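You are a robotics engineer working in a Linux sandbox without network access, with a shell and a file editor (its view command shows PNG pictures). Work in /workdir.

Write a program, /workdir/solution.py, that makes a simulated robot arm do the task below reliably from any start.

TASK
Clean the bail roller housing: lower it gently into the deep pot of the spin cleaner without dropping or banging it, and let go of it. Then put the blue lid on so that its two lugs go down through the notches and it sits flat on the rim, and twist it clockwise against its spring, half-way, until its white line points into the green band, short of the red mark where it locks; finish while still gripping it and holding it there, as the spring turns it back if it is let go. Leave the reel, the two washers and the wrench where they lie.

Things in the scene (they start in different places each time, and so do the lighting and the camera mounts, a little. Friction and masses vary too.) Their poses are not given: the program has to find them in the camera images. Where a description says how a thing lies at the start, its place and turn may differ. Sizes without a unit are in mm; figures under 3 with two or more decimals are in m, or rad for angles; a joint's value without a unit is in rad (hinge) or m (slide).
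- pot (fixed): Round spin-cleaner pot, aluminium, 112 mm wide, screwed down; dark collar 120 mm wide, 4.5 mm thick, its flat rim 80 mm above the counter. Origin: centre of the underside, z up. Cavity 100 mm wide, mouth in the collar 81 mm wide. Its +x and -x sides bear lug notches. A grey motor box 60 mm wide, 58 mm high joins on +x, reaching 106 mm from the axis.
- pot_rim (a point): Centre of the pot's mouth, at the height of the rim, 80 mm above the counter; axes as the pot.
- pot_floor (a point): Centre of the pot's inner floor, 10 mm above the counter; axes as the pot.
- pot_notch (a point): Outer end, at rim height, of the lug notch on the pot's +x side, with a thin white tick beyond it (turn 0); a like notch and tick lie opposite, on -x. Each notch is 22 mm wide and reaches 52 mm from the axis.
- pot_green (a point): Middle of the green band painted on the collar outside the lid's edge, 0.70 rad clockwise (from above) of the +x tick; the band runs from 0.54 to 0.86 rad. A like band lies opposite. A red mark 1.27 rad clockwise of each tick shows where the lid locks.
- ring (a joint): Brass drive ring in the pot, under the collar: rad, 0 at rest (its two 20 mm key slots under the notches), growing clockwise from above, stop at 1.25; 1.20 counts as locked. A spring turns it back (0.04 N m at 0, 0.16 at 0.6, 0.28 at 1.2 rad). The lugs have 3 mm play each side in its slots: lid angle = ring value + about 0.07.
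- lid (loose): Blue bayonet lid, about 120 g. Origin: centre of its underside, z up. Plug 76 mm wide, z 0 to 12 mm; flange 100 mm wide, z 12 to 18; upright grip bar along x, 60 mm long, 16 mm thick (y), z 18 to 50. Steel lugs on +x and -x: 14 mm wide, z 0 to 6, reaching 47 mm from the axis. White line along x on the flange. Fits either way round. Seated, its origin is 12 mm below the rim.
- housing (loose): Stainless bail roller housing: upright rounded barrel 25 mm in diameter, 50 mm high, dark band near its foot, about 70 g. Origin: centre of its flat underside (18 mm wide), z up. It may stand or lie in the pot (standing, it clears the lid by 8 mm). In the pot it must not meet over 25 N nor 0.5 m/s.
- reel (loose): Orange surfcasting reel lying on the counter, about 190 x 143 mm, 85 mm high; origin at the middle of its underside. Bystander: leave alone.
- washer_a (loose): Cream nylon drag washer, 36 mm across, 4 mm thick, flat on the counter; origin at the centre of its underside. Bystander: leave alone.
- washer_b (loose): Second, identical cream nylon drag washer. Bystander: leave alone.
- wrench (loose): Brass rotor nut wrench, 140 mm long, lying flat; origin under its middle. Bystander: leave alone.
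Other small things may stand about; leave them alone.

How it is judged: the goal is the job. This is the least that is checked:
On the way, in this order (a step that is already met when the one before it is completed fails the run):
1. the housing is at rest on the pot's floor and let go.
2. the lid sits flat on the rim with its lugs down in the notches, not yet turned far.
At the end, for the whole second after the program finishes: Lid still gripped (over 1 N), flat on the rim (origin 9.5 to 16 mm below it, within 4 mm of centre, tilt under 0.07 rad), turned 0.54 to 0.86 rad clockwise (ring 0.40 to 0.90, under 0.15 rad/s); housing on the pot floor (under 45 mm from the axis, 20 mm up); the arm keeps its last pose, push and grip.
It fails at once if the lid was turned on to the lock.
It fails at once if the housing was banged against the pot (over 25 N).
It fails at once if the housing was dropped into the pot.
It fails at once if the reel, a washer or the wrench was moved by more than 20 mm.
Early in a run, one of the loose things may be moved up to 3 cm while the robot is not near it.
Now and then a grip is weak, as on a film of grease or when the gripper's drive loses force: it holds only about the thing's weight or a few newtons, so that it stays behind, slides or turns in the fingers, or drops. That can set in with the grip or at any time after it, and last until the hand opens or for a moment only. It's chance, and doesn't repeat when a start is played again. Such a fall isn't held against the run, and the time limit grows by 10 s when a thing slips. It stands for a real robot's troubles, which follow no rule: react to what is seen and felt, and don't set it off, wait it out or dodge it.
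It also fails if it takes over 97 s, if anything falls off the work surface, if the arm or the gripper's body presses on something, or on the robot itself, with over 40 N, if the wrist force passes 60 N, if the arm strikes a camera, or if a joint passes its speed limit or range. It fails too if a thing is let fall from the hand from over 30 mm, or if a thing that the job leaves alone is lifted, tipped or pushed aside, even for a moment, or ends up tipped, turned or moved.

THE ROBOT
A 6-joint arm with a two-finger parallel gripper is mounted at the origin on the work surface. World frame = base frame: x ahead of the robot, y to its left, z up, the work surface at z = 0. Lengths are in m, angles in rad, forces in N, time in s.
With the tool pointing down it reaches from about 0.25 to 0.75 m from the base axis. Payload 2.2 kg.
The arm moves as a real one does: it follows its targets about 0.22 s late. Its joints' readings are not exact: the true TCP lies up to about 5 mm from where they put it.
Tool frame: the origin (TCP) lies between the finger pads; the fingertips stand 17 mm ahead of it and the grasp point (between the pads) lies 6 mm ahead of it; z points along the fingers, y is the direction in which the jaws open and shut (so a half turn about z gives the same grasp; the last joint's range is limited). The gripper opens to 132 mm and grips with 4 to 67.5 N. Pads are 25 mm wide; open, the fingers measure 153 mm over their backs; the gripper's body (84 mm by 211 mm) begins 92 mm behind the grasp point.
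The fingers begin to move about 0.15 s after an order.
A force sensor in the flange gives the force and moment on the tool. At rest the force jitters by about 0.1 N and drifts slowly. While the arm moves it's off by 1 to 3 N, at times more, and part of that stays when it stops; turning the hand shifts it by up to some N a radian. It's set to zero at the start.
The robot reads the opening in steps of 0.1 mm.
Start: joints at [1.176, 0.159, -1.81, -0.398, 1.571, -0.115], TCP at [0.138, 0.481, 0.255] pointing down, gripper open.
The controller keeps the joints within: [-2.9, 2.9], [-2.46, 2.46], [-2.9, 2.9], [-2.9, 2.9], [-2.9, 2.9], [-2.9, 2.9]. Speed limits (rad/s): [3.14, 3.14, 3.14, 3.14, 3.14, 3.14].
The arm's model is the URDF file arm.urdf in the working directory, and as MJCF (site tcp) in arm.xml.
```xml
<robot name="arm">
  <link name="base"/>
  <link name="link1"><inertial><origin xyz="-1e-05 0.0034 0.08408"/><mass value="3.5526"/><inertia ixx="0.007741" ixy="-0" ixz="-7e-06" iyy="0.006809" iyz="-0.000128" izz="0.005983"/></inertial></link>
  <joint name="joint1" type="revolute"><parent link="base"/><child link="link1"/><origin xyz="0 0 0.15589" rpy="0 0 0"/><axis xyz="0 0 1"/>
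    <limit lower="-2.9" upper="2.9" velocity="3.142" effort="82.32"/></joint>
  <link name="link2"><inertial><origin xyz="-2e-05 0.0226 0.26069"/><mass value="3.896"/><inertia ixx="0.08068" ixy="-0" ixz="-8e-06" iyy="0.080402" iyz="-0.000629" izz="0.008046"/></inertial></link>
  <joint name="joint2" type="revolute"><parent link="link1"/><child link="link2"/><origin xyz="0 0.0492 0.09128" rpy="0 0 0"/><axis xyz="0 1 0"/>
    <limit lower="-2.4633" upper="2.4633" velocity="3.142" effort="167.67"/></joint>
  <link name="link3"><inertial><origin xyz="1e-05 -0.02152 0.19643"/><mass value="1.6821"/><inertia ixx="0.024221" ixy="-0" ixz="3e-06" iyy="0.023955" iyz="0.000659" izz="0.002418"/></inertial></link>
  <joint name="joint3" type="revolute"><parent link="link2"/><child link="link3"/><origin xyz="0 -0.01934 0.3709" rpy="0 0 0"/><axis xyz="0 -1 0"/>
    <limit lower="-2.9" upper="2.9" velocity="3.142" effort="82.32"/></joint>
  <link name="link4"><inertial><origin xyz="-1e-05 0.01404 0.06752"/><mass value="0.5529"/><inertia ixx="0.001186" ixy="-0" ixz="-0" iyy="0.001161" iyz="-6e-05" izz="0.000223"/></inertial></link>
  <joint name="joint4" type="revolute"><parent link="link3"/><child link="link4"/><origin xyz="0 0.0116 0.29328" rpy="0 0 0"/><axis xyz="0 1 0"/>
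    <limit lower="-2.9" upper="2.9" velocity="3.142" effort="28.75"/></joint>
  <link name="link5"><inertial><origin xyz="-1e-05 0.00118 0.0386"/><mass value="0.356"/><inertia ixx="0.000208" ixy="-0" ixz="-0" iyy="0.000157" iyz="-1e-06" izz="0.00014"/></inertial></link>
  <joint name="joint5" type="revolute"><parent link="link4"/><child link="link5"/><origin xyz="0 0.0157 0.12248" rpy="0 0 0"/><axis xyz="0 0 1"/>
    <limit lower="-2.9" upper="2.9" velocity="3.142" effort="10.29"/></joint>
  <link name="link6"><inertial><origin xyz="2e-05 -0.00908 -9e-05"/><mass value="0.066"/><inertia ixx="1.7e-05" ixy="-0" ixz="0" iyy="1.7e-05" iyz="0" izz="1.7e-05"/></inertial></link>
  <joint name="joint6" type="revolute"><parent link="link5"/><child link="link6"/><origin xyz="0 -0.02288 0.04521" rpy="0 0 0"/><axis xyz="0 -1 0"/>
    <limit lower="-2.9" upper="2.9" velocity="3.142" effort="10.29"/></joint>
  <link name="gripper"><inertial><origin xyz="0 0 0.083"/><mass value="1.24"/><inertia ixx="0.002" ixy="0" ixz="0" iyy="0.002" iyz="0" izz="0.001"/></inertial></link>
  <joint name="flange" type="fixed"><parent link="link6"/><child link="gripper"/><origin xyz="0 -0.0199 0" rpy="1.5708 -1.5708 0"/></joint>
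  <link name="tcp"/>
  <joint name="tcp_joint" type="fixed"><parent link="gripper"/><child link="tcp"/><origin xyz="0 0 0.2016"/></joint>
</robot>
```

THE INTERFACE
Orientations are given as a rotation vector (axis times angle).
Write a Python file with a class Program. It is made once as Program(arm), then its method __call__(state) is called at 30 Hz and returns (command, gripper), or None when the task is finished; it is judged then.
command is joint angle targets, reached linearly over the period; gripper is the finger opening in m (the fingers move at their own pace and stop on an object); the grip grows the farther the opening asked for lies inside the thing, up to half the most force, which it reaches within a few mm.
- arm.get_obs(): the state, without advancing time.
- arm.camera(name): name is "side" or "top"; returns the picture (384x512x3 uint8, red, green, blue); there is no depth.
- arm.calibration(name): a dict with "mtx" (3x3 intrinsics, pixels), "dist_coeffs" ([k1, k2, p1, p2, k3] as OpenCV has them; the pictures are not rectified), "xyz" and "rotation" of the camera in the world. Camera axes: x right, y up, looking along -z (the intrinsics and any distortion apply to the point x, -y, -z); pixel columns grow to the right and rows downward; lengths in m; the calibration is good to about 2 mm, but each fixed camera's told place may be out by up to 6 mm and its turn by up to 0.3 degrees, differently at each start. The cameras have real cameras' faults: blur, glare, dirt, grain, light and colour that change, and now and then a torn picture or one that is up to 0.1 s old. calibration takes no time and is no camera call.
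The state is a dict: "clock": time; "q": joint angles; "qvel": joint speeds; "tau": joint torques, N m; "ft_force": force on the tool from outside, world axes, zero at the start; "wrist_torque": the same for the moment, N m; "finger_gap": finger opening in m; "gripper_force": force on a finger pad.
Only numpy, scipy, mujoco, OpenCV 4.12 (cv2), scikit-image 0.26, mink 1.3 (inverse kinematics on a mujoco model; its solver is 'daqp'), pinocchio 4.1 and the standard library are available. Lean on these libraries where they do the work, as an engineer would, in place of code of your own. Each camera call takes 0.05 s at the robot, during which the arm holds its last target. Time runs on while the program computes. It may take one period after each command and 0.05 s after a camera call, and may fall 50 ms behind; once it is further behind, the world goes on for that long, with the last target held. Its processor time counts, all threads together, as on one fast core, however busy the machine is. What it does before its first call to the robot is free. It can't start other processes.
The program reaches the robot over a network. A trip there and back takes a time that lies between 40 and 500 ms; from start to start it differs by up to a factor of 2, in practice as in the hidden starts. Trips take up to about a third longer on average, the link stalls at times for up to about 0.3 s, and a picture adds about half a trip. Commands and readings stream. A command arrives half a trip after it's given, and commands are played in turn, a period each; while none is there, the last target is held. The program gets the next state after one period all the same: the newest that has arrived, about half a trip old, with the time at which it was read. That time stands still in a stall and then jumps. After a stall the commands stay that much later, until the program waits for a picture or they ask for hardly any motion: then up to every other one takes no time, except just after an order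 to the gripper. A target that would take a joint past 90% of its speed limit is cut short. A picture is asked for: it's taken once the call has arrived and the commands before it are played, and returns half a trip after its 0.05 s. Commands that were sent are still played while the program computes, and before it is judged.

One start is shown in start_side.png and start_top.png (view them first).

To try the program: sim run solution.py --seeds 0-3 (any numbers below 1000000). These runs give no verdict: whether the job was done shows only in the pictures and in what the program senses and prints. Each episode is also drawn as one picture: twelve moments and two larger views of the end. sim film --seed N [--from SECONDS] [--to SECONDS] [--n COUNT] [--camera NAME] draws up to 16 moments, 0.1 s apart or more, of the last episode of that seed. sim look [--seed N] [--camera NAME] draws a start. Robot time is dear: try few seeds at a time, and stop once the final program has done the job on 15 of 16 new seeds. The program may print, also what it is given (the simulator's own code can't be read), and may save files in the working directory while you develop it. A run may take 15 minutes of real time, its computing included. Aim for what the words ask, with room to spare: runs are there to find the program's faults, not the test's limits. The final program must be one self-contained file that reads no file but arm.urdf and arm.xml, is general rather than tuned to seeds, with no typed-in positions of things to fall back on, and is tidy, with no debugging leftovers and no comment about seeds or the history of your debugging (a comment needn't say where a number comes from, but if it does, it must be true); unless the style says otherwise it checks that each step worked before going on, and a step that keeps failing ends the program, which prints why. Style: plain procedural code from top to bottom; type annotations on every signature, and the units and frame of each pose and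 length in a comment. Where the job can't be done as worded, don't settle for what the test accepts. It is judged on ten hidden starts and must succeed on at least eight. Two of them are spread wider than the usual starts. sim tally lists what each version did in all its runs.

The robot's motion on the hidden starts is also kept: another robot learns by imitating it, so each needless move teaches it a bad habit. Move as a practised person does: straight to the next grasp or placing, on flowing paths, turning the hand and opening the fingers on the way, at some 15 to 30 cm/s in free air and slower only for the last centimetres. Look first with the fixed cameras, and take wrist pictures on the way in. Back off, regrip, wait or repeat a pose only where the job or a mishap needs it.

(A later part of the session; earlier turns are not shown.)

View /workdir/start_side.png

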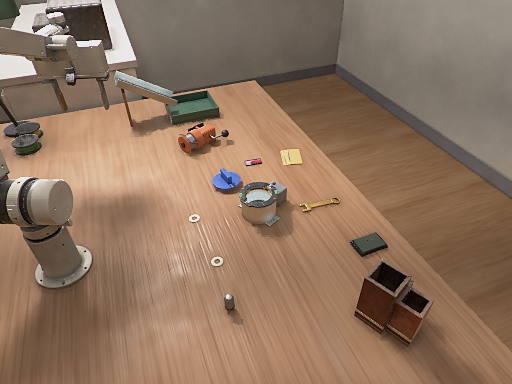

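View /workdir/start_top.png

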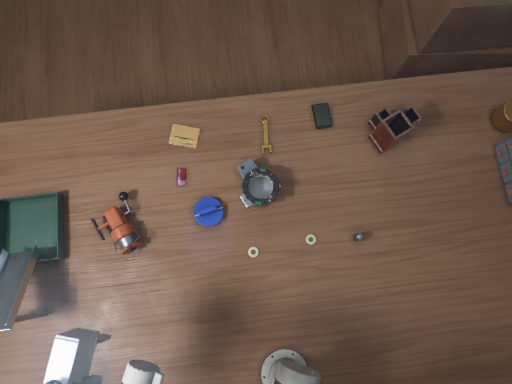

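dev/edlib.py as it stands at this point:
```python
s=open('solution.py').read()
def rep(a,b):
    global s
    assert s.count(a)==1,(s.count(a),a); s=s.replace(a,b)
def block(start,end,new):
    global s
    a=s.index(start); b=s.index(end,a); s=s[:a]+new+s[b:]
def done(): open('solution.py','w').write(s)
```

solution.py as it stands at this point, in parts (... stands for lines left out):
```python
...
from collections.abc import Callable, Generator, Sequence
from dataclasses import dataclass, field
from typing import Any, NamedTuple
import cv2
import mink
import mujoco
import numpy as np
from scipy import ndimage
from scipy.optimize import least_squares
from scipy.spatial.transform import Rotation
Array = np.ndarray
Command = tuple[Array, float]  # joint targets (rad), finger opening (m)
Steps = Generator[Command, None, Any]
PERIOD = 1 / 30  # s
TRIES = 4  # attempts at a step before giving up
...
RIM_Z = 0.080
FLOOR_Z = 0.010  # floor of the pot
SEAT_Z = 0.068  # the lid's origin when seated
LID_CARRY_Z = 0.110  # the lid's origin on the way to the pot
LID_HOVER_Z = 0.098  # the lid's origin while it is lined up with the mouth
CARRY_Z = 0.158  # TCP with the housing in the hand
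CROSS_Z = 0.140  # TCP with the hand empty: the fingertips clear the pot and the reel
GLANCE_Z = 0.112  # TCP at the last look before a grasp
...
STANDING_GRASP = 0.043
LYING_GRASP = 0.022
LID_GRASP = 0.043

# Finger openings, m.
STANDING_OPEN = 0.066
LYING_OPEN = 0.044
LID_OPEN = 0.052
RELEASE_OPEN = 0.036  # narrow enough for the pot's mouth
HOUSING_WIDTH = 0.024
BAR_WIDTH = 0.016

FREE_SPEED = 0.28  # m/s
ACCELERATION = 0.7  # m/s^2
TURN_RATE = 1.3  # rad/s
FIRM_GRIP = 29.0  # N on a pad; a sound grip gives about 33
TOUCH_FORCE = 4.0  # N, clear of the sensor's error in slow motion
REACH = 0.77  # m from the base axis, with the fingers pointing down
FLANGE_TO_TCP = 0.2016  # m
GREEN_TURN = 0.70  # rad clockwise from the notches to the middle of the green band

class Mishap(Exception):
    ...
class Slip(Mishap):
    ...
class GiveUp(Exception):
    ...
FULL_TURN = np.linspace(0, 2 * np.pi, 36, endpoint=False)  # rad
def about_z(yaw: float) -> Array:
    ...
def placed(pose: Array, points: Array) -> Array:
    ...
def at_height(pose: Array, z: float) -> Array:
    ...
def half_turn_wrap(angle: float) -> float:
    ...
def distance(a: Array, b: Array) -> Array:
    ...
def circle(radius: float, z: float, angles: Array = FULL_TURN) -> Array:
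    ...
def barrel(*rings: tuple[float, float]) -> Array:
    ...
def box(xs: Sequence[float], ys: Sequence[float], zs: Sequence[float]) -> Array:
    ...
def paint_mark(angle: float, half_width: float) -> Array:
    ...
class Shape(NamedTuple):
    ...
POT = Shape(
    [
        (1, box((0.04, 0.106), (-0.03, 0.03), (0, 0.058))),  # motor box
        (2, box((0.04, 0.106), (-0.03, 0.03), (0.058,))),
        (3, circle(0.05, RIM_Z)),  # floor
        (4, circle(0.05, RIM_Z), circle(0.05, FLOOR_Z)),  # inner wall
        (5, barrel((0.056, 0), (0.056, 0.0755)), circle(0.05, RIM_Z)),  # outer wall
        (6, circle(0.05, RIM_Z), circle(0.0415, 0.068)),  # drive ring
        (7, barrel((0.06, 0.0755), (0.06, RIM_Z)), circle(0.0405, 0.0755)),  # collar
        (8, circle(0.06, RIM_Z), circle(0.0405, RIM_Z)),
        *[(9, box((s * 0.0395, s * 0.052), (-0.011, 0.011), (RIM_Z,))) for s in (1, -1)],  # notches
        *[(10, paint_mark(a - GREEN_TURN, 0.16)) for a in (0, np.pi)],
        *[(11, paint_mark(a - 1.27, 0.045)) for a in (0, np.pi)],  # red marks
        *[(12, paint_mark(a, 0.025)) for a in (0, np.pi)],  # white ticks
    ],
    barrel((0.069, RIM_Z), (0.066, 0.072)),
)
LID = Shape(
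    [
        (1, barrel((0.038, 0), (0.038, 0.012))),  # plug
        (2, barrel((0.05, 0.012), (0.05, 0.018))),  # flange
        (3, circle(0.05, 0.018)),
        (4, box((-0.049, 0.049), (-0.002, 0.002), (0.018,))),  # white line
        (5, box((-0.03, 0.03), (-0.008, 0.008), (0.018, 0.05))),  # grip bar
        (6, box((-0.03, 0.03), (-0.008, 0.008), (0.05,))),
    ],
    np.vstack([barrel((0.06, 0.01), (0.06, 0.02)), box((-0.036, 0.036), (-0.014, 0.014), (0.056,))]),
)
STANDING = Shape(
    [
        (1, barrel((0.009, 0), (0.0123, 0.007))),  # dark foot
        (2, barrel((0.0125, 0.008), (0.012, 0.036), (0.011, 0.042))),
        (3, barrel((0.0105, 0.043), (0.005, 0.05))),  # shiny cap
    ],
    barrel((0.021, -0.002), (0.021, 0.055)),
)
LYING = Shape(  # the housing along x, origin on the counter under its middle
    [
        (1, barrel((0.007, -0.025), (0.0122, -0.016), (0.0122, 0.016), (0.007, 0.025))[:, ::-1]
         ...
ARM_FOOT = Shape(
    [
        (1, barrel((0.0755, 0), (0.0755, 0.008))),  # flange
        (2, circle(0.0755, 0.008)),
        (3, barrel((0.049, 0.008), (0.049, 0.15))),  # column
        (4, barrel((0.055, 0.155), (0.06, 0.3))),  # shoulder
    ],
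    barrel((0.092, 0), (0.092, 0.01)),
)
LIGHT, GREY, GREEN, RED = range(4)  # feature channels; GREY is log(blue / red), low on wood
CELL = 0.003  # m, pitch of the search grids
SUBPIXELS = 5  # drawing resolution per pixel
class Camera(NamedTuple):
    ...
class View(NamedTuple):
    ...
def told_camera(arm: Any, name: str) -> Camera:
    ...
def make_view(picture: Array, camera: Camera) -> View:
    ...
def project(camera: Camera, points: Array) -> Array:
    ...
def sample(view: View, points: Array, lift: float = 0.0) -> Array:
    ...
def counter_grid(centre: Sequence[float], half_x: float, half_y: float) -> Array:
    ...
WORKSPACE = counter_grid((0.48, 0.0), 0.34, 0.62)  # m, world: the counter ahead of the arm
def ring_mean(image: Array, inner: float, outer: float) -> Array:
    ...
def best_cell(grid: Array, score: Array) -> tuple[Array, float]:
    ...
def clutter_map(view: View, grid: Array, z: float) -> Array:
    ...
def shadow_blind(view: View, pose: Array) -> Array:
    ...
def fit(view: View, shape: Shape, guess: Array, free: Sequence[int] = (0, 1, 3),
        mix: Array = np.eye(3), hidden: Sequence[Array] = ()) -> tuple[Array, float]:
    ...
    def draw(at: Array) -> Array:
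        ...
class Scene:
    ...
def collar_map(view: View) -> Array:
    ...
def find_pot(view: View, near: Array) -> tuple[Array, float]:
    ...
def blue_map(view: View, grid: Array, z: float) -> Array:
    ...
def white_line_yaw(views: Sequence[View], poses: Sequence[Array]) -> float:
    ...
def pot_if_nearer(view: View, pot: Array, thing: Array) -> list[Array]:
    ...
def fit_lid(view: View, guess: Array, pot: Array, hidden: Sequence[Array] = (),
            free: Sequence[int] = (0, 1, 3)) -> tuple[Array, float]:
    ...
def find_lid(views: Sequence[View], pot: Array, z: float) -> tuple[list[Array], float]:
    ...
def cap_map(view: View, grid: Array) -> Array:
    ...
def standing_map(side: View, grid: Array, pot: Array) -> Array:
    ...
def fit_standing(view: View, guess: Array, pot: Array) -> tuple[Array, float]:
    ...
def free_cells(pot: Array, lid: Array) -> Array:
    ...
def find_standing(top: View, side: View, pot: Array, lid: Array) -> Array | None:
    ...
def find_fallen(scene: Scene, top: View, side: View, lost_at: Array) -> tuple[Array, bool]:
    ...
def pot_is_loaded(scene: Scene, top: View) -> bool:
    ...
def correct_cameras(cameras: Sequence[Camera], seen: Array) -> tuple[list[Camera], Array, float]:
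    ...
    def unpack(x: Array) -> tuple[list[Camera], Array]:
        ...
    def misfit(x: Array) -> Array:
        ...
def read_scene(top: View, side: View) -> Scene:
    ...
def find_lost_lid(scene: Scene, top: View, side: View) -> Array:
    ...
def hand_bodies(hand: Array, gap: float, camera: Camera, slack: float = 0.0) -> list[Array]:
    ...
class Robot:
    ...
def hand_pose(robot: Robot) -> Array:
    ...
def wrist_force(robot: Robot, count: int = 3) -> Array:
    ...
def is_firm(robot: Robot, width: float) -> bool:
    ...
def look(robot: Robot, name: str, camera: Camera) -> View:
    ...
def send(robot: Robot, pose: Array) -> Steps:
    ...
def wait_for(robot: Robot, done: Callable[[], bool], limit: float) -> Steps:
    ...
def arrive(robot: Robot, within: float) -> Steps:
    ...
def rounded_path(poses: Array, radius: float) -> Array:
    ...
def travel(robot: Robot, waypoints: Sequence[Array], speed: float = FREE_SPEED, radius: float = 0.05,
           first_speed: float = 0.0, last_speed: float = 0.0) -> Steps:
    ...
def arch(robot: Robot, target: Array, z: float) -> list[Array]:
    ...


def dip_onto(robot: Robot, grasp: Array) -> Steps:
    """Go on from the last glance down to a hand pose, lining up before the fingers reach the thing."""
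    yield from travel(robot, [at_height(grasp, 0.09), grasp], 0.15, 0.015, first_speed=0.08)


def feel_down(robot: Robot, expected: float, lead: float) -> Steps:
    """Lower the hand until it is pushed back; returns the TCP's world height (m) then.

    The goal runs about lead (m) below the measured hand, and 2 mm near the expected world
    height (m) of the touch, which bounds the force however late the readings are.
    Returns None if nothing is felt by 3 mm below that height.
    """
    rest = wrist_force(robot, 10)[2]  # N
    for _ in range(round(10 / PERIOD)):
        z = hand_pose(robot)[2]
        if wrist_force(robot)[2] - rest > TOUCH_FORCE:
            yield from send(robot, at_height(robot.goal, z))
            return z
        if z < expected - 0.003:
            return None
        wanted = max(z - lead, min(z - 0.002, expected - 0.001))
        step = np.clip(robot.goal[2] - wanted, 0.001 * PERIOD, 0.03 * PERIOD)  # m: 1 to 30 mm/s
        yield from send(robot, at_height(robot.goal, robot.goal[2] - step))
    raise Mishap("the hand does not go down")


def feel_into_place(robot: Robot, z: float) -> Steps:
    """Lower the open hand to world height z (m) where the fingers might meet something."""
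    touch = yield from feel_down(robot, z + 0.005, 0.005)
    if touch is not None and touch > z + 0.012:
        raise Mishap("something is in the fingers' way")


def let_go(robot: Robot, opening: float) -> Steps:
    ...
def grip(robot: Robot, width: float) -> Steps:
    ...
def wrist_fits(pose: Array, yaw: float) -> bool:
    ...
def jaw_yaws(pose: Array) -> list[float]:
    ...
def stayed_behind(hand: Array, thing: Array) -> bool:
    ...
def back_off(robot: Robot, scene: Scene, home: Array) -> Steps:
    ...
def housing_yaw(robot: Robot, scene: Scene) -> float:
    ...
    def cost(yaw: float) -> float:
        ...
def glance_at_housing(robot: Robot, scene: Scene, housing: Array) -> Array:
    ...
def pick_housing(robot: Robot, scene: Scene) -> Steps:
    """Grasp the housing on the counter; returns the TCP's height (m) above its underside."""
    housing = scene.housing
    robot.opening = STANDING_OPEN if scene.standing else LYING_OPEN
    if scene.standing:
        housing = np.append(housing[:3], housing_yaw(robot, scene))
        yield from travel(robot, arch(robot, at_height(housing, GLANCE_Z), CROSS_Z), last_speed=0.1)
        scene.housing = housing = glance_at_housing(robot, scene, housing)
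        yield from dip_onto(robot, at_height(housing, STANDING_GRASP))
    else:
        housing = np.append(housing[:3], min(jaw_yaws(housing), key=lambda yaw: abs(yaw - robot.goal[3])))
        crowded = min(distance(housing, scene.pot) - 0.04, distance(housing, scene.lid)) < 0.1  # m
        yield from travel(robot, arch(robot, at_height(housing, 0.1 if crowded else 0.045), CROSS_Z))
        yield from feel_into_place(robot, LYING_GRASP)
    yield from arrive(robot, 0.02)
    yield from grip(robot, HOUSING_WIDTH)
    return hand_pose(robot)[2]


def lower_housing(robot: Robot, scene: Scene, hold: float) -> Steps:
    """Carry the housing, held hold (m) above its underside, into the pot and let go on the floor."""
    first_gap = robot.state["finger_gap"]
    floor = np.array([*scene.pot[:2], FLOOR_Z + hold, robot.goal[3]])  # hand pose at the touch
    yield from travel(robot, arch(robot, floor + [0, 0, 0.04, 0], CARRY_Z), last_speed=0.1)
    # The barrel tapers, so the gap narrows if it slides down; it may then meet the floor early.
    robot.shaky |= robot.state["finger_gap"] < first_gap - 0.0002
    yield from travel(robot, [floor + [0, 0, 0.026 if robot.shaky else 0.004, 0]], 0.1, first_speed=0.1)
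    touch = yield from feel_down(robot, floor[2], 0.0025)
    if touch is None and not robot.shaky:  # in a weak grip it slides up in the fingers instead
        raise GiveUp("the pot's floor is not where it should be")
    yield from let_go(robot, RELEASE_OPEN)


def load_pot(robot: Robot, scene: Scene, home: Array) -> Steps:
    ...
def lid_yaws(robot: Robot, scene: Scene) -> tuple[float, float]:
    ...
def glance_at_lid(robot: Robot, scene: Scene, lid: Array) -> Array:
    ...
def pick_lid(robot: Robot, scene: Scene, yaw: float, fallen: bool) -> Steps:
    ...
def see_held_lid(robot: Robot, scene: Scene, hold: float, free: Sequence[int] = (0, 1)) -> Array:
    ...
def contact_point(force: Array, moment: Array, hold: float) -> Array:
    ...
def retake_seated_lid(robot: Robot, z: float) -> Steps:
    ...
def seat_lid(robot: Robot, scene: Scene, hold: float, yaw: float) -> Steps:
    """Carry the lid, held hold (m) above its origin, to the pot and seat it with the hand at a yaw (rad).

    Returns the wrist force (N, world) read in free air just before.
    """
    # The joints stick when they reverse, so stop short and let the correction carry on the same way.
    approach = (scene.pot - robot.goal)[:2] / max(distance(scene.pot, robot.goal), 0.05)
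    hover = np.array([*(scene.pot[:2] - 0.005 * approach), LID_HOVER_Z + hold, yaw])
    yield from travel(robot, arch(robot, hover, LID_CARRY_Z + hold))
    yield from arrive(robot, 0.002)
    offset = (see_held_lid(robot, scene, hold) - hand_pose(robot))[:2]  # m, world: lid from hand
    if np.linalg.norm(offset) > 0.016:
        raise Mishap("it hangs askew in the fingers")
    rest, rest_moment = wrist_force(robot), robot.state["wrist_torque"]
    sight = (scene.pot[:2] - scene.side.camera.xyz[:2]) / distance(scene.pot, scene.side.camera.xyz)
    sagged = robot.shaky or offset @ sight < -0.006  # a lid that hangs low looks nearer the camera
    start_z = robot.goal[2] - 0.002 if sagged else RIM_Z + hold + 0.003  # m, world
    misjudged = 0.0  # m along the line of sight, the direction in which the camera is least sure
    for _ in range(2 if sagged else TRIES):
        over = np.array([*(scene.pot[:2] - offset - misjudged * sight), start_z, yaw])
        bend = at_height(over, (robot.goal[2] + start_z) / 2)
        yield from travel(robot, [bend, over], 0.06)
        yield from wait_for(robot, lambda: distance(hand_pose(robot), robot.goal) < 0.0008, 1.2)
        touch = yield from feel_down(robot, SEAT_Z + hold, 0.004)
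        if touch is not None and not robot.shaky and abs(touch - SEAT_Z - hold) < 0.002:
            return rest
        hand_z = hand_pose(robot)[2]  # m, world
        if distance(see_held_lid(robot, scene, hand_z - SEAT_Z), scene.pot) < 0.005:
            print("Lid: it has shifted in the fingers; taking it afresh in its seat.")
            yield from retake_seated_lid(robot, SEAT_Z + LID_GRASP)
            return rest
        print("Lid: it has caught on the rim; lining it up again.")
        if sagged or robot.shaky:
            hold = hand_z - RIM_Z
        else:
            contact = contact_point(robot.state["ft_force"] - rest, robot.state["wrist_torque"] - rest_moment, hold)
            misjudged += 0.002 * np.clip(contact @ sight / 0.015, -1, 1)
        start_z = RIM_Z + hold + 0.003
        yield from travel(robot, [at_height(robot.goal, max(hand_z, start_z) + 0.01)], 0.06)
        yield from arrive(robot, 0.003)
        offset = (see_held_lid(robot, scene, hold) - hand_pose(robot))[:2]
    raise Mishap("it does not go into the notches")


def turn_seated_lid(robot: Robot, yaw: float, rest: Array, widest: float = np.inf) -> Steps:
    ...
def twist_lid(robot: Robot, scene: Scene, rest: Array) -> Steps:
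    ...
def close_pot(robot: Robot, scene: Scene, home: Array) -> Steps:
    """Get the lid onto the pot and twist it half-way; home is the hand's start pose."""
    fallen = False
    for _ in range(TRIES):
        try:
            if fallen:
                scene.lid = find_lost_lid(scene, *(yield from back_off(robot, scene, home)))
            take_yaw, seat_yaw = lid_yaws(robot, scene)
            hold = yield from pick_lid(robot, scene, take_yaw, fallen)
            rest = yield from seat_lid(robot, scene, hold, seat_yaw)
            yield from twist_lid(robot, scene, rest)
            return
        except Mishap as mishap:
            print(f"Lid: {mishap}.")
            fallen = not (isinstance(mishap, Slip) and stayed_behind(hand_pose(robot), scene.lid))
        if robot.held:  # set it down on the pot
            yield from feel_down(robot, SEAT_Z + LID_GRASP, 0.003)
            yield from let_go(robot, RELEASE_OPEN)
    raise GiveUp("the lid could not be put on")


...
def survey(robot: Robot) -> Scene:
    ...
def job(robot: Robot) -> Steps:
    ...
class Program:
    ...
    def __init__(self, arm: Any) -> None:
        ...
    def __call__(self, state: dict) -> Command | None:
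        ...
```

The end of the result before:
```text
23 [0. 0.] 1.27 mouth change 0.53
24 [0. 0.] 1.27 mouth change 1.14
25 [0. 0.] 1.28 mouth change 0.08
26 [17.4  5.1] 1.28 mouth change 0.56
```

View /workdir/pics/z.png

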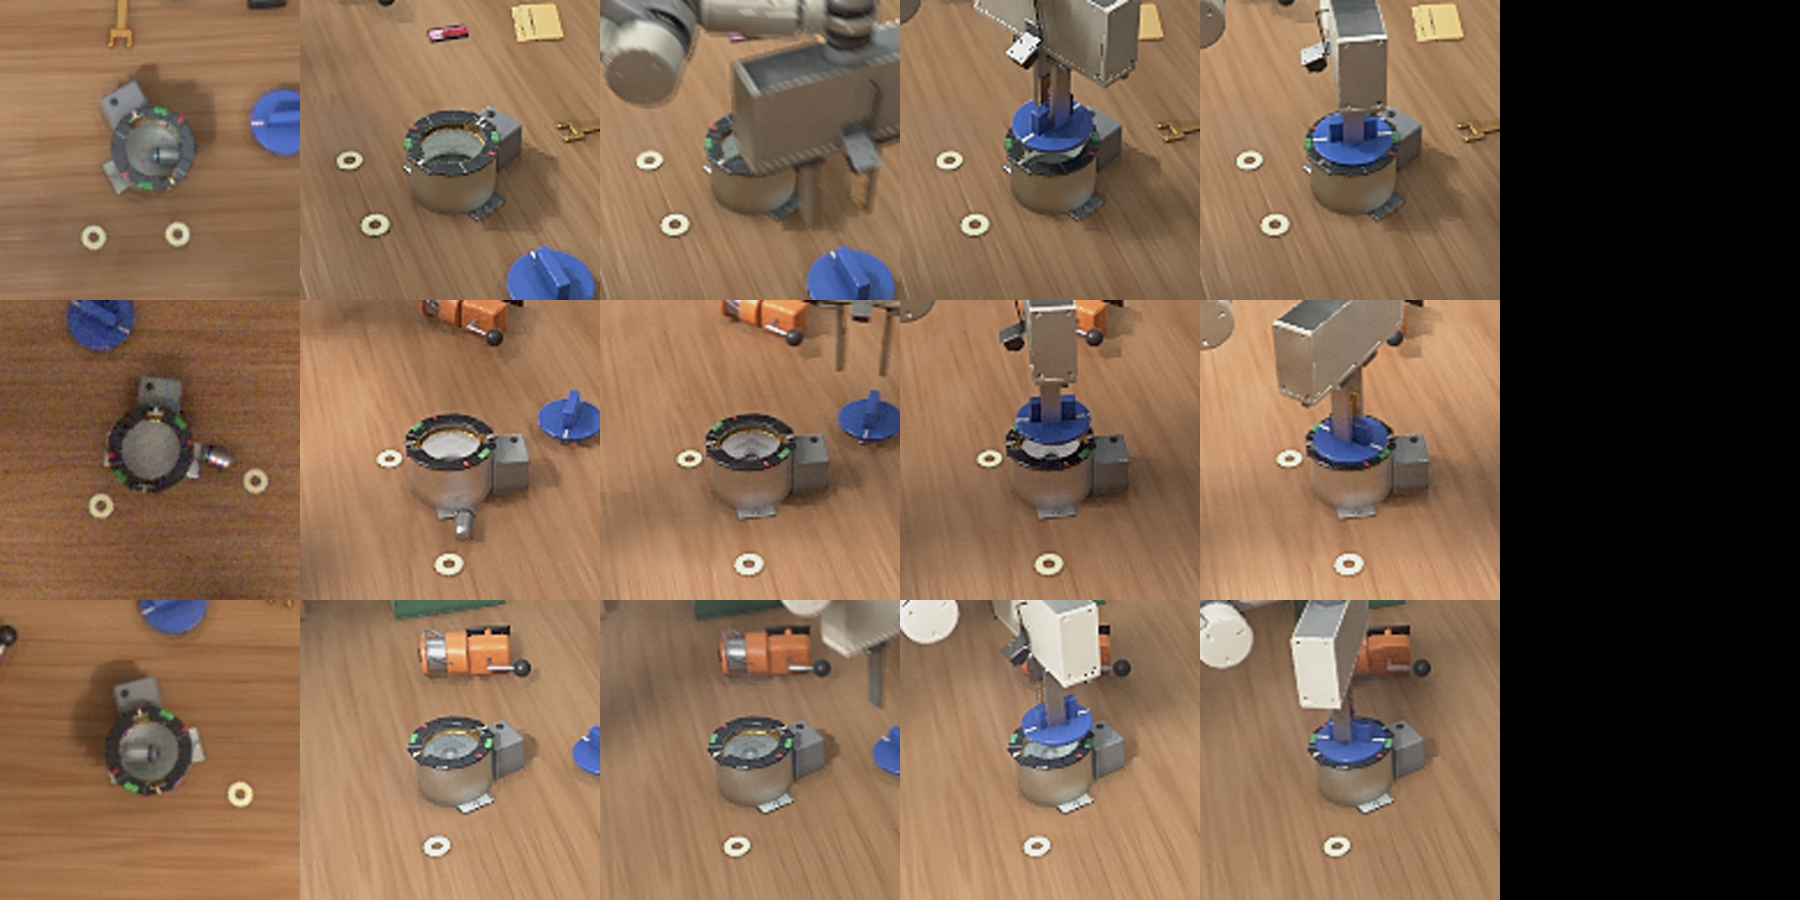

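```bash
cd /workdir; cat > dev/ed5.py <<'E'
from edlib import *
block("def feel_down(","        wanted = max(",'''def feel_down(robot: Robot, expected: float, lowest: float, lead: float) -> Steps:
    """Lower the hand until it is pushed back; returns the TCP's world height (m) then.

    The goal runs about lead (m) below the measured hand, and 2 mm near the expected world
    height (m) of the touch, which bounds the force however late the readings are.
    Returns None if nothing is felt down to world height lowest (m).
    """
    rest = wrist_force(robot, 10)[2]  # N
    for _ in range(round(10 / PERIOD)):
        z = hand_pose(robot)[2]  # m, world
        if z - robot.goal[2] > lead + 0.002 and np.abs(robot.state["qvel"]).max() > 0.06:  # rad/s
            rest = wrist_force(robot, 10)[2]  # still braking: the sensor's offset has not settled
        elif wrist_force(robot)[2] - rest > TOUCH_FORCE:
            yield from send(robot, at_height(robot.goal, z))
            return z
        if z < lowest:
            return None
''')
rep("feel_down(robot, z + 0.005, 0.005)","feel_down(robot, z + 0.002, z + 0.002, 0.005)")
rep("feel_down(robot, floor[2], 0.0025)","feel_down(robot, floor[2], floor[2] - 0.007, 0.0025)")
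rep("feel_down(robot, SEAT_Z + hold, 0.004)","feel_down(robot, SEAT_Z + hold, SEAT_Z + hold - 0.003, 0.004)")
rep("feel_down(robot, SEAT_Z + LID_GRASP, 0.003)","feel_down(robot, SEAT_Z + LID_GRASP, SEAT_Z + LID_GRASP, 0.003)")
rep("HOUSING_WIDTH = 0.024\n","HOUSING_WIDTH = 0.0245\n")
rep("TURN_RATE = 1.3","TURN_RATE = 1.7")
rep('''    yield from grip(robot, HOUSING_WIDTH)
''','''    yield from grip(robot, HOUSING_WIDTH)
    robot.shaky = not scene.standing  # lying, it may have been propped up on something
''')
done()
E
PYTHONPATH=dev python dev/ed5.py; awk 'length>120' solution.py; sed -n '325,1100p' solution.py
```

```text
    return (distance(WORKSPACE, np.zeros(2)) < REACH) & (distance(WORKSPACE, pot) > 0.066) & (distance(WORKSPACE, lid) > 0.06)
        jacobian = np.array([(s - drawing @ (solver @ s)).ravel() for s in slopes])
        weighted = jacobian * np.repeat(weight, error.shape[1])
        step = np.linalg.solve(weighted @ jacobian.T + 1e-3 * np.eye(len(free)), weighted @ error.ravel())
        pose += np.clip(1.4 * step, -3, 3) @ nudges
        size = np.linalg.norm(error, axis=1, keepdims=True)
        weight = 1 / (1 + (size / (2.5 * np.median(size) + 1e-3)) ** 2)
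        if iteration > 0 and np.abs(step).max() < 0.1:
            break
    contrast = seen - trend @ np.linalg.lstsq(trend, seen, rcond=None)[0]
    return pose, float(1 - (error ** 2).sum() / ((contrast ** 2).sum() + 1e-9))


# ---------------------------------------------------------------- finding the things

@dataclass
class Scene:
    top: View  # the first pictures, with the cameras' corrected poses
    side: View
    pot: Array  # pose of the pot's origin; +x points to a notch
    lid: Array  # pose of the lid's origin, where it was last seen lying
    housing: Array  # pose of the counter under the housing's middle; x is its axis if it lies
    standing: bool = True  # whether the housing is upright


def collar_map(view: View) -> Array:
    """Score of each workspace cell for a dark grey ring at the height of the rim."""
    features = sample(view, WORKSPACE, RIM_Z)
    inside, collar, outside = (ring_mean(features, *r) for r in ((0.02, 0.037), (0.044, 0.057), (0.064, 0.075)))
    greyer = collar[..., GREY] - outside[..., GREY]
    darker = np.minimum(inside[..., LIGHT], outside[..., LIGHT]) - collar[..., LIGHT]
    return np.minimum(greyer, 0.3) + np.clip(darker, -0.1, 0.4)


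def find_pot(view: View, near: Array) -> tuple[Array, float]:
    """Pose of the pot in one view, started from its painted marks, and the quality of the fit."""
    centres = near[:3] + np.mgrid[-0.02:0.02:0.002, -0.02:0.02:0.002, 0:1].reshape(3, -1, 1).transpose(1, 2, 0)
    angles = np.radians(np.arange(0, 360.0, 3))
    paint = sample(view, centres + circle(0.055, RIM_Z, angles))
    edge = sample(view, centres + circle(0.056, RIM_Z)) - sample(view, centres + circle(0.066, RIM_Z))
    score = np.tanh(edge[..., GREY] / 0.4).mean(1, keepdims=True)
    for channel, clockwise, half, weight in ((GREEN, GREEN_TURN, 3, 2.0), (RED, 1.27, 1, 1.0)):
        line = paint[..., channel]
        beside = (np.roll(line, half + 2, 1) + np.roll(line, -half - 2, 1)) / 2
        mark = ndimage.uniform_filter1d(line, 2 * half - 1, axis=1, mode="wrap") - beside
        pair = np.roll(mark, round(clockwise / angles[1]), 1).reshape(len(centres), 2, -1)
        score = score + weight * (pair.min(1) + pair.mean(1))
    where, turn = np.unravel_index(np.argmax(score), score.shape)
    return fit(view, POT, np.append(centres[where, 0], half_turn_wrap(angles[turn])))


def blue_map(view: View, grid: Array, z: float) -> Array:
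    """Score of each cell for the blue flange of a lid whose origin is at height z (m)."""
    blue = sample(view, grid, z + 0.018)[..., GREY]
    return ring_mean(blue, 0, 0.046) - ring_mean(blue, 0.056, 0.07)


def white_line_yaw(views: Sequence[View], poses: Sequence[Array]) -> float:
    """World yaw (rad) of the lid's white line, given the lid's rough pose in each view."""
    angles = np.radians(np.arange(360.0))
    rings = np.stack([circle(radius, 0.018, angles) for radius in np.linspace(0.035, 0.047, 5)])
    score = np.zeros(360)
    for view, pose in zip(views, poses):
        features = sample(view, pose[:3] + rings).mean(0)
        white = features[:, LIGHT] - 0.3 * features[:, GREY]
        score += np.maximum(white - np.maximum(np.roll(white, 9), np.roll(white, -9)), 0)
    return angles[np.argmax(ndimage.gaussian_filter1d(score[:180] + score[180:], 1.5, mode="wrap"))]


def pot_if_nearer(view: View, pot: Array, thing: Array) -> list[Array]:
    """World points (m) that enclose the pot, if its pose is nearer the camera than a thing's."""
    if distance(pot, view.camera.xyz) > distance(thing, view.camera.xyz):
        return []
    return [placed(pot, barrel((0.06, 0), (0.063, RIM_Z)))]


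def fit_lid(view: View, guess: Array, pot: Array, hidden: Sequence[Array] = (),
            free: Sequence[int] = (0, 1, 3)) -> tuple[Array, float]:
    """Pose of the lid in one view, on the counter or over the pot, and the quality of the fit."""
    if guess[2] > RIM_Z / 2:
        return fit(view, LID, guess, free, np.eye(3) - 0.32, hidden)
    return fit(view, LID, guess, free, shadow_blind(view, guess), [*hidden, *pot_if_nearer(view, pot, guess)])


def find_lid(views: Sequence[View], pot: Array, z: float) -> tuple[list[Array], float]:
    """The lid's pose in each view if its origin is at height z (m), and the worst fit quality."""
    maps = [blue_map(view, WORKSPACE, z) for view in views]
    near, _ = best_cell(WORKSPACE, sum(maps))
    far = distance(WORKSPACE, near) > 0.02
    guesses = [at_height(best_cell(WORKSPACE, m - 9 * far)[0], z) for m in maps]
    yaw = white_line_yaw(views, guesses)
    fits = [fit_lid(view, guess + [0, 0, 0, yaw], pot) for view, guess in zip(views, guesses)]
    return [pose for pose, _ in fits], min(quality for _, quality in fits)


def cap_map(view: View, grid: Array) -> Array:
    """Score (up to about 0.7) of each cell for the small grey cap of a standing housing."""
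    grey = sample(view, grid, 0.045)[..., GREY]
    spot = ring_mean(grey, 0, 0.009) - ring_mean(grey, 0.016, 0.026)
    return 2 * np.minimum(spot, 0.3) + 0.2 * spot


def standing_map(side: View, grid: Array, pot: Array) -> Array:
    """Score (up to about 1.3) of each cell for a grey, shiny cap above a dark foot, from the side.

    Where the pot, at its pose, hides the foot, the cap alone decides.
    """
    ray = side.camera.xyz - grid
    toward = ray * [1, 1, 0] / distance(grid, side.camera.xyz)[..., None]
    cap, body, foot, counter = (
        cv2.GaussianBlur(sample(side, grid + toward * ahead, z)[..., LIGHT], (0, 0), 1.2)
        for ahead, z in ((0, 0.047), (0.012, 0.022), (0.012, 0.005), (0.024, 0)))  # m
    hidden = distance(grid + toward * 0.024 + ray * RIM_Z / side.camera.xyz[2], pot) < 0.064
    shading = np.minimum(cap - body, 0.3) + np.minimum(counter - foot, 0.3)
    return cap_map(side, grid) + np.where(hidden, 0.45, shading)


def fit_standing(view: View, guess: Array, pot: Array) -> tuple[Array, float]:
    """Pose of the standing housing in one view, and the quality of the fit."""
    return fit(view, STANDING, guess, (0, 1), hidden=pot_if_nearer(view, pot, guess))


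def free_cells(pot: Array, lid: Array) -> Array:
    """Mask of the cells within reach that neither the pot nor the lid, at these poses, covers."""
    return (distance(WORKSPACE, np.zeros(2)) < REACH) & (distance(WORKSPACE, pot) > 0.066) & (distance(WORKSPACE, lid) > 0.06)


def find_standing(top: View, side: View, pot: Array, lid: Array) -> Array | None:
    """Pose of the housing's underside if it stands on the counter."""
    crowded = (4 * ring_mean(clutter_map(top, WORKSPACE, 0.045), 0.018, 0.034)
               + ring_mean(clutter_map(side, WORKSPACE, 0.03), 0.025, 0.045))
    score = cap_map(top, WORKSPACE) + standing_map(side, WORKSPACE, pot) - crowded
    guess, best = best_cell(WORKSPACE, score * free_cells(pot, lid))
    if best < 1.15:
        return None
    return np.median([guess] + [fit_standing(view, guess, pot)[0] for view in (top, side)], 0)


def find_fallen(scene: Scene, top: View, side: View, lost_at: Array) -> tuple[Array, bool]:
    """Pose on the counter of a housing lost near a hand pose, and whether it stands."""
    top_change, side_change = (sample(now, WORKSPACE, 0.016) - sample(before, WORKSPACE, 0.016)
                               for now, before in ((top, scene.top), (side, scene.side)))
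    greyer = ring_mean(top_change[..., GREY], 0, 0.012) - ring_mean(top_change[..., GREY], 0.032, 0.045)
    darker = ring_mean(side_change[..., LIGHT], 0.035, 0.05) - ring_mean(side_change[..., LIGHT], 0, 0.018)
    score = np.minimum(greyer, 0.3) + np.clip(darker, -0.3, 0.1) - 0.2 * distance(WORKSPACE, lost_at)
    guess, best = best_cell(WORKSPACE, score * free_cells(scene.pot, scene.lid))
    options = []
    if (standing := find_standing(top, side, scene.pot, scene.lid)) is not None:
        options.append((sum(fit_standing(view, standing, scene.pot)[1] for view in (top, side)), standing, True))
    if best > 0.12:
        starts = [guess + [0, 0, 0, yaw] for yaw in np.arange(0, np.pi, np.pi / 4)]
        lying, quality = max((fit(top, LYING, start) for start in starts), key=lambda found: found[1])
        _, side_quality = fit(side, LYING, lying, hidden=pot_if_nearer(side, scene.pot, lying))
        options.append((quality + side_quality, lying, False))
    if not options:
        raise GiveUp("the housing cannot be found")
    return max(options, key=lambda option: option[0])[1:]


def pot_is_loaded(scene: Scene, top: View) -> bool:
    """Whether the top camera sees something in the pot that was not there at the start."""
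    grid = counter_grid(scene.pot, 0.042, 0.042)
    change = (sample(top, grid, RIM_Z) - sample(scene.top, grid, RIM_Z))[..., LIGHT]
    change = cv2.GaussianBlur(change, (0, 0), 1)[distance(grid, scene.pot) < 0.038]
    return bool(np.ptp(change) > 0.25)


def correct_cameras(cameras: Sequence[Camera], seen: Array) -> tuple[list[Camera], Array, float]:
    """Shift the cameras within their tolerances until they agree.

    seen[thing, camera] is a world point (m) as that camera's told pose puts it; thing 0 is the
    arm's foot, at the origin. Returns the cameras, the agreed points and the misfit left.
    """
    pixels = [project(camera, seen[:, i]) for i, camera in enumerate(cameras)]
    noise = np.array([0.7] + [0.25] * (len(seen) - 1))[:, None]  # pixels

    def unpack(x: Array) -> tuple[list[Camera], Array]:
        """The first twelve entries are mount errors in units of 3.5 mm and 0.003 rad."""
        moved = [camera._replace(xyz=camera.xyz + 0.0035 * shift,
                                 axes=Rotation.from_rotvec(0.003 * turn).as_matrix() @ camera.axes)
                 for camera, (shift, turn) in zip(cameras, x[:12].reshape(2, 2, 3))]
        points = seen.mean(1)
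        points[0] = 0
        points[1:, :2] += 0.001 * x[12:].reshape(-1, 2)
        return moved, points

    def misfit(x: Array) -> Array:
        moved, points = unpack(x)
        return np.append(x[:12], [(project(c, points) - p) / noise for c, p in zip(moved, pixels)])

    result = least_squares(misfit, np.zeros(10 + 2 * len(seen)), loss="soft_l1", f_scale=2, ftol=1e-4)
    return *unpack(result.x), result.cost


def read_scene(top: View, side: View) -> Scene:
    """The scene from one picture of each camera."""
    views = (top, side)
    near, _ = best_cell(WORKSPACE, collar_map(top) + collar_map(side))
    pots, qualities = zip(*(find_pot(view, near) for view in views))
    twist = half_turn_wrap(pots[1][3] - pots[0][3])  # rad
    if min(qualities) < 0.45 or abs(twist) > 0.1:
        raise Mishap("the pot was not found")
    lids, quality = find_lid(views, pots[0], 0.0)
    if quality < 0.6:
        raise Mishap("the lid was not found")
    origin = np.zeros(4)
    feet = [fit(view, ARM_FOOT, origin, (0, 1), shadow_blind(view, origin + [0.05, 0, 0, 0]))[0] for view in views]
    seen = np.array([feet, [at_height(p, RIM_Z) for p in pots], [at_height(p, 0.018) for p in lids]])
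    cameras, points, misfit = correct_cameras([top.camera, side.camera], seen[..., :3])
    if misfit > 20:
        raise Mishap("the two cameras disagree")
    top, side = (view._replace(camera=camera) for view, camera in zip(views, cameras))
    pot = np.array([*points[1, :2], 0, pots[0][3] + twist / 2])
    lid = np.array([*points[2, :2], 0, lids[0][3]])
    housing = find_standing(top, side, pot, lid)
    if housing is None:
        raise Mishap("the housing was not found")
    return Scene(top, side, pot, lid, housing)


def find_lost_lid(scene: Scene, top: View, side: View) -> Array:
    """Pose of a lid that lies on the counter or on the pot; its height comes from both cameras."""
    z = max((0.0, (RIM_Z + SEAT_Z) / 2),
            key=lambda h: (blue_map(top, WORKSPACE, h) + blue_map(side, WORKSPACE, h)).max())
    poses, quality = find_lid((top, side), scene.pot, z)
    slopes = [(p[:2] - v.camera.xyz[:2]) / (z + 0.018 - v.camera.xyz[2]) for p, v in zip(poses, (top, side))]
    spread = slopes[0] - slopes[1]
    rise = (poses[1] - poses[0])[:2] @ spread / (spread @ spread)  # m, to where the two rays meet
    if quality < 0.5 or abs(rise) > 0.025:
        raise Mishap("the lid does not lie upright where it can be seen")
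    return poses[0] + [*(slopes[0] * rise), max(rise, -z), 0]


def hand_bodies(hand: Array, gap: float, camera: Camera, slack: float = 0.0) -> list[Array]:
    """World points (m) that enclose the hand's body, its bracket and the finger nearer a camera.

    gap is the finger opening and slack the doubt about the hand's height (both m).
    """
    near = np.sign(about_z(hand[3])[:, 1] @ (camera.xyz - hand[:3]))
    return [placed(hand, body) for body in (
        box((-0.045, 0.045), (-0.108, 0.108), (0.08 - slack, 0.2)),
        box((-0.09, 0), (-0.02, 0.02), (0.06 - slack, 0.13)),
        box((-0.016, 0.016), (near * (gap / 2 - 0.002), near * (gap / 2 + 0.014)), (-0.02 - slack, 0.09)))]


# ---------------------------------------------------------------- moving

@dataclass
class Robot:
    arm: Any
    solver: mink.Configuration  # holds the joint targets
    reader: mink.Configuration  # for forward kinematics of the readings
    task: mink.FrameTask
    state: dict = field(default_factory=dict)  # the newest readings
    forces: list[Array] = field(default_factory=list)  # N, world: the last few wrist readings
    goal: Array = field(default_factory=lambda: np.zeros(4))  # hand pose last commanded
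    opening: float = 0.132  # m, finger opening last commanded
    held: float = 0.0  # m, width of the thing in the hand
    shaky: bool = False  # whether that thing may sit differently in the fingers than planned


def hand_pose(robot: Robot) -> Array:
    """Hand pose from the joint readings, its yaw unwrapped to that of the goal."""
    robot.reader.update(robot.state["q"])
    tcp = robot.reader.get_transform_frame_to_world("tcp", "site")
    axes = tcp.rotation().as_matrix()
    turn = (np.arctan2(axes[1, 0], axes[0, 0]) - robot.goal[3] + np.pi) % (2 * np.pi) - np.pi
    return np.append(tcp.translation(), robot.goal[3] + turn)


def wrist_force(robot: Robot, count: int = 3) -> Array:
    """Median of the last few wrist force readings (N, world)."""
    return np.median(robot.forces[-count:], 0)


def is_firm(robot: Robot, width: float) -> bool:
    """Whether the fingers press hard on something of a width (m)."""
    return robot.state["gripper_force"] > FIRM_GRIP and abs(robot.state["finger_gap"] - width) < 0.002
< truncated lines 279-459 >
...urn min((yaw for yaw in wanted + np.linspace(-1.5, 1.5, 11) if wrist_fits(housing, yaw)), key=cost)


def glance_at_housing(robot: Robot, scene: Scene, housing: Array) -> Array:
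    """The standing housing's pose again, from the side camera, in case it has been moved."""
    grid = counter_grid(housing, 0.07, 0.07)
    away = distance(grid, housing)  # m
    lookalikes = np.maximum(standing_map(scene.side, grid, scene.pot) - 0.5, 0) * (away > 0.01)
    for _ in range(TRIES):
        side = look(robot, "side", scene.side.camera)
        score = standing_map(side, grid, scene.pot) - lookalikes - 2 * away
        guess, best = best_cell(grid, score * (away < 0.042))
        if best > 0.6:
            found = (guess + fit_standing(side, guess, scene.pot)[0]) / 2
            return housing if distance(found, housing) < 0.005 else np.append(found[:3], housing[3])
    raise Mishap("it is no longer where it stood")


def pick_housing(robot: Robot, scene: Scene) -> Steps:
    """Grasp the housing on the counter; returns the TCP's height (m) above its underside."""
    housing = scene.housing
    robot.opening = STANDING_OPEN if scene.standing else LYING_OPEN
    if scene.standing:
        housing = np.append(housing[:3], housing_yaw(robot, scene))
        yield from travel(robot, arch(robot, at_height(housing, GLANCE_Z), CROSS_Z), last_speed=0.1)
        scene.housing = housing = glance_at_housing(robot, scene, housing)
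        yield from dip_onto(robot, at_height(housing, STANDING_GRASP))
    else:
        housing = np.append(housing[:3], min(jaw_yaws(housing), key=lambda yaw: abs(yaw - robot.goal[3])))
        crowded = min(distance(housing, scene.pot) - 0.04, distance(housing, scene.lid)) < 0.1  # m
        yield from travel(robot, arch(robot, at_height(housing, 0.1 if crowded else 0.045), CROSS_Z))
        yield from feel_into_place(robot, LYING_GRASP)
    yield from arrive(robot, 0.02)
    yield from grip(robot, HOUSING_WIDTH)
    robot.shaky = not scene.standing  # lying, it may have been propped up on something
    return hand_pose(robot)[2]


def lower_housing(robot: Robot, scene: Scene, hold: float) -> Steps:
    """Carry the housing, held hold (m) above its underside, into the pot and let go on the floor."""
    first_gap = robot.state["finger_gap"]
    floor = np.array([*scene.pot[:2], FLOOR_Z + hold, robot.goal[3]])  # hand pose at the touch
    yield from travel(robot, arch(robot, floor + [0, 0, 0.04, 0], CARRY_Z), last_speed=0.1)
    # The barrel tapers, so the gap narrows if it slides down; it may then meet the floor early.
    robot.shaky |= robot.state["finger_gap"] < first_gap - 0.0002
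    yield from travel(robot, [floor + [0, 0, 0.026 if robot.shaky else 0.004, 0]], 0.1, first_speed=0.1)
    touch = yield from feel_down(robot, floor[2], floor[2] - 0.007, 0.0025)
    if touch is None and not robot.shaky:  # in a weak grip it slides up in the fingers instead
        raise GiveUp("the pot's floor is not where it should be")
    yield from let_go(robot, RELEASE_OPEN)


def load_pot(robot: Robot, scene: Scene, home: Array) -> Steps:
    """Get the housing from the counter onto the pot's floor; home is the hand's start pose."""
    for _ in range(TRIES):
        try:
            hold = yield from pick_housing(robot, scene)
            yield from lower_housing(robot, scene, hold)
            return
        except Mishap as mishap:
            print(f"Housing: {mishap}.")
            lost_at = hand_pose(robot)
            if isinstance(mishap, Slip) and scene.standing and stayed_behind(lost_at, scene.housing):
                continue
        top, side = yield from back_off(robot, scene, home)
        if distance(lost_at, scene.pot) < 0.12 and pot_is_loaded(scene, top):
            return
        scene.housing, scene.standing = find_fallen(scene, top, side, lost_at)
    raise GiveUp("the housing could not be put into the pot")


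# ---------------------------------------------------------------- the lid

def lid_yaws(robot: Robot, scene: Scene) -> tuple[float, float]:
    """Hand yaws (rad) for taking the lid and for seating it that need the least turning."""
    seats = [yaw for yaw in jaw_yaws(scene.pot) if wrist_fits(scene.pot, yaw - GREEN_TURN)]
    return min(((take, seat) for take in jaw_yaws(scene.lid) for seat in seats),
               key=lambda pair: abs(pair[0] - robot.goal[3]) + abs(pair[1] - pair[0]))


def glance_at_lid(robot: Robot, scene: Scene, lid: Array) -> Array:
    """The pose of the lid on the counter again, from the side camera, in case it has been moved."""
    grid = counter_grid(lid, 0.11, 0.11)
    for _ in range(TRIES):
        side = look(robot, "side", scene.side.camera)
        hidden = hand_bodies(hand_pose(robot), LID_OPEN, side.camera, 0.005)
        guess, _ = best_cell(grid, blue_map(side, grid, 0.0) * (distance(grid, lid) < 0.045))
        found, quality = fit_lid(side, guess + [0, 0, 0, lid[3]], scene.pot, hidden)
        if quality > 0.7:
            return lid if distance(found, lid) < 0.003 and abs(found[3] - lid[3]) < 0.1 else found
    raise Mishap("it is no longer where it lay")


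def pick_lid(robot: Robot, scene: Scene, yaw: float, fallen: bool) -> Steps:
    """Grasp the lid's bar with the hand at a yaw (rad); returns the TCP's height (m) above its origin."""
    lid = np.append(scene.lid[:3], yaw)
    if fallen:  # it may lie askew, so the last stretch goes by feel
        robot.opening = LID_OPEN
        yield from travel(robot, arch(robot, lid + [0, 0, LID_GRASP + 0.022, 0], CROSS_Z + lid[2] / 2))
        yield from feel_into_place(robot, lid[2] + LID_GRASP)
    else:
        for command in travel(robot, arch(robot, at_height(lid, GLANCE_Z), CROSS_Z), radius=0.04, last_speed=0.1):
            if robot.goal[2] > GLANCE_Z:  # the fingers are out of the pot
                robot.opening = LID_OPEN
            yield command
        scene.lid = lid = glance_at_lid(robot, scene, lid)
        yield from dip_onto(robot, at_height(lid, LID_GRASP))
    yield from arrive(robot, 0.02)
    yield from grip(robot, BAR_WIDTH)
    robot.shaky = lid[2] > RIM_Z / 2  # on the pot it may have lain tilted
    return hand_pose(robot)[2] - lid[2]


def see_held_lid(robot: Robot, scene: Scene, hold: float, free: Sequence[int] = (0, 1)) -> Array:
    """Pose of the lid, held hold (m) above its origin over the pot, as the side camera sees it."""
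    for _ in range(TRIES):
        side = look(robot, "side", scene.side.camera)
        hand = hand_pose(robot)
        guess = hand - [0, 0, hold, 0]
        found, quality = fit_lid(side, guess, scene.pot, hand_bodies(hand, BAR_WIDTH, side.camera), free)
        if quality > 0.6 and distance(found, guess) < 0.03:
            return found
    raise Mishap("it cannot be made out in the hand")


def contact_point(force: Array, moment: Array, hold: float) -> Array:
    """World offset (x, y in m) from the hand's axis of a push on the lid's underside.

    force (N) and moment (N m) are the wrist's, in world axes; the lid is held hold (m) above its origin.
    """
    depth = FLANGE_TO_TCP + hold
    return np.array([-moment[1] - depth * force[0], moment[0] - depth * force[1]]) / max(force[2], 1.0)


def retake_seated_lid(robot: Robot, z: float) -> Steps:
    """Let the lid settle in its seat and grip it again with the TCP at world height z (m)."""
    yield from let_go(robot, RELEASE_OPEN)
    yield from travel(robot, [at_height(robot.goal, z)], 0.05)
    yield from arrive(robot, 0.002)
    yield from grip(robot, BAR_WIDTH)


def seat_lid(robot: Robot, scene: Scene, hold: float, yaw: float) -> Steps:
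    """Carry the lid, held hold (m) above its origin, to the pot and seat it with the hand at a yaw (rad).

    Returns the wrist force (N, world) read in free air just before.
    """
    # The joints stick when they reverse, so stop short and let the correction carry on the same way.
    approach = (scene.pot - robot.goal)[:2] / max(distance(scene.pot, robot.goal), 0.05)
    hover = np.array([*(scene.pot[:2] - 0.005 * approach), LID_HOVER_Z + hold, yaw])
    yield from travel(robot, arch(robot, hover, LID_CARRY_Z + hold))
    yield from arrive(robot, 0.002)
    offset = (see_held_lid(robot, scene, hold) - hand_pose(robot))[:2]  # m, world: lid from hand
    if np.linalg.norm(offset) > 0.016:
        raise Mishap("it hangs askew in the fingers")
    rest, rest_moment = wrist_force(robot), robot.state["wrist_torque"]
    sight = (scene.pot[:2] - scene.side.camera.xyz[:2]) / distance(scene.pot, scene.side.camera.xyz)
    sagged = robot.shaky or offset @ sight < -0.006  # a lid that hangs low looks nearer the camera
    start_z = robot.goal[2] - 0.002 if sagged else RIM_Z + hold + 0.003  # m, world
    misjudged = 0.0  # m along the line of sight, the direction in which the camera is least sure
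    for _ in range(2 if sagged else TRIES):
        over = np.array([*(scene.pot[:2] - offset - misjudged * sight), start_z, yaw])
        bend = at_height(over, (robot.goal[2] + start_z) / 2)
        yield from travel(robot, [bend, over], 0.06)
        yield from wait_for(robot, lambda: distance(hand_pose(robot), robot.goal) < 0.0008, 1.2)
        touch = yield from feel_down(robot, SEAT_Z + hold, SEAT_Z + hold - 0.003, 0.004)
        if touch is not None and not robot.shaky and abs(touch - SEAT_Z - hold) < 0.002:
            return rest
        hand_z = hand_pose(robot)[2]  # m, world
        if distance(see_held_lid(robot, scene, hand_z - SEAT_Z), scene.pot) < 0.005:
            print("Lid: it has shifted in the fingers; taking it afresh in its seat.")
            yield from retake_seated_lid(robot, SEAT_Z + LID_GRASP)
            return rest
        print("Lid: it has caught on the rim; lining it up again.")
        if sagged or robot.shaky:
            hold = hand_z - RIM_Z
        else:
            contact = contact_point(robot.state["ft_force"] - rest, robot.state["wrist_torque"] - rest_moment, hold)
            misjudged += 0.002 * np.clip(contact @ sight / 0.015, -1, 1)
        start_z = RIM_Z + hold + 0.003
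        yield from travel(robot, [at_height(robot.goal, max(hand_z, start_z) + 0.01)], 0.06)
        yield from arrive(robot, 0.003)
        offset = (see_held_lid(robot, scene, hold) - hand_pose(robot))[:2]
    raise Mishap("it does not go into the notches")


def turn_seated_lid(robot: Robot, yaw: float, rest: Array, widest: float = np.inf) -> Steps:
    """Turn the hand to a yaw (rad), yielding to the pot; stops early if the gap passes widest (m).

    rest is the wrist force (N, world) in free air.
    """
    start = robot.goal.copy()
    play = np.array([0.005, 0.005, 0.001])  # m, world: how far the hand may yield
    count = round((0.4 + 1.5 * abs(yaw - start[3])) / PERIOD)
    for u in np.arange(1, count + 1) / count:
        if robot.state["finger_gap"] > widest:
            return
        push = wrist_force(robot) - rest - [0, 0, TOUCH_FORCE]  # N, beyond a light press on the rim
        give = 0.0002 * PERIOD * (push - np.clip(push, -4, 4))  # m: 0.2 mm/s per N beyond 4 N
        position = np.clip(robot.goal[:3] + give, start[:3] - play, start[:3] + play)
        yield from send(robot, np.append(position, start[3] + (yaw - start[3]) * u * u * (3 - 2 * u)))


def twist_lid(robot: Robot, scene: Scene, rest: Array) -> Steps:
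    """Twist the seated lid into the green band and check it; rest is the force (N, world) in free air."""
    notch_yaw = robot.goal[3]  # rad
    for _ in range(TRIES):
        yield from turn_seated_lid(robot, notch_yaw - GREEN_TURN, rest, BAR_WIDTH + 0.004)
        yield from arrive(robot, 0.005)
        if is_firm(robot, BAR_WIDTH):
            lid = see_held_lid(robot, scene, hand_pose(robot)[2] - SEAT_Z, (0, 1, 3))
            turn = -half_turn_wrap(lid[3] - scene.pot[3])  # rad, clockwise
            if distance(lid, scene.pot) > 0.008 or abs(turn - GREEN_TURN) > 0.16:
                yield from turn_seated_lid(robot, notch_yaw, rest)
                raise Mishap("it is not seated in the green band")
            if is_firm(robot, BAR_WIDTH):
                return
        print("Lid: the grip is weak; easing the spring and taking it afresh.")
        yield from turn_seated_lid(robot, notch_yaw, rest)
        yield from retake_seated_lid(robot, SEAT_Z + LID_GRASP)
    raise GiveUp("the grip on the lid stays too weak to hold the spring")


def close_pot(robot: Robot, scene: Scene, home: Array) -> Steps:
    """Get the lid onto the pot and twist it half-way; home is the hand's start pose."""
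    fallen = False
    for _ in range(TRIES):
        try:
            if fallen:
                scene.lid = find_lost_lid(scene, *(yield from back_off(robot, scene, home)))
            take_yaw, seat_yaw = lid_yaws(robot, scene)
            hold = yield from pick_lid(robot, scene, take_yaw, fallen)
            rest = yield from seat_lid(robot, scene, hold, seat_yaw)
            yield from twist_lid(robot, scene, rest)
            return
        except Mishap as mishap:
            print(f"Lid: {mishap}.")
            fallen = not (isinstance(mishap, Slip) and stayed_behind(hand_pose(robot), scene.lid))
        if robot.held:  # set it down on the pot
            yield from feel_down(robot, SEAT_Z + LID_GRASP, SEAT_Z + LID_GRASP, 0.003)
            yield from let_go(robot, RELEASE_OPEN)
    raise GiveUp("the lid could not be put on")


# ---------------------------------------------------------------- the job

def survey(robot: Robot) -> Scene:
    """Find the pot, the lid and the housing before the arm moves."""
    for _ in range(2 * TRIES):
        try:
            return read_scene(*(look(robot, name, told_camera(robot.arm, name)) for name in ("top", "side")))
        except Mishap as mishap:
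            reason = str(mishap)
    raise GiveUp(reason)


def job(robot: Robot) -> Steps:
    """The whole task; ends with the lid still held."""
    robot.solver.update(robot.state["q"])
    robot.goal = home = hand_pose(robot)
    try:
        scene = survey(robot)
        yield from load_pot(robot, scene, home)
        yield from close_pot(robot, scene, home)
    except (GiveUp, Mishap) as reason:
        print(f"Giving up: {reason}.")
    else:
        print("Done: the housing is in the pot and the lid is held in the green band.")


class Program:
    """Feeds each state to the job and hands on its next command."""

    def __init__(self, arm: Any) -> None:
        cv2.setNumThreads(1)
        model = mujoco.MjModel.from_xml_path("arm.xml")
        task = mink.FrameTask("tcp", "site", position_cost=1.0, orientation_cost=0.3)
        self.robot = Robot(arm, mink.Configuration(model), mink.Configuration(model), task)
        self.steps = job(self.robot)

    def __call__(self, state: dict) -> Command | None:
        self.robot.state = state
        self.robot.forces = [*self.robot.forces[-9:], np.asarray(state["ft_force"])]
        return next(self.steps, None)
```

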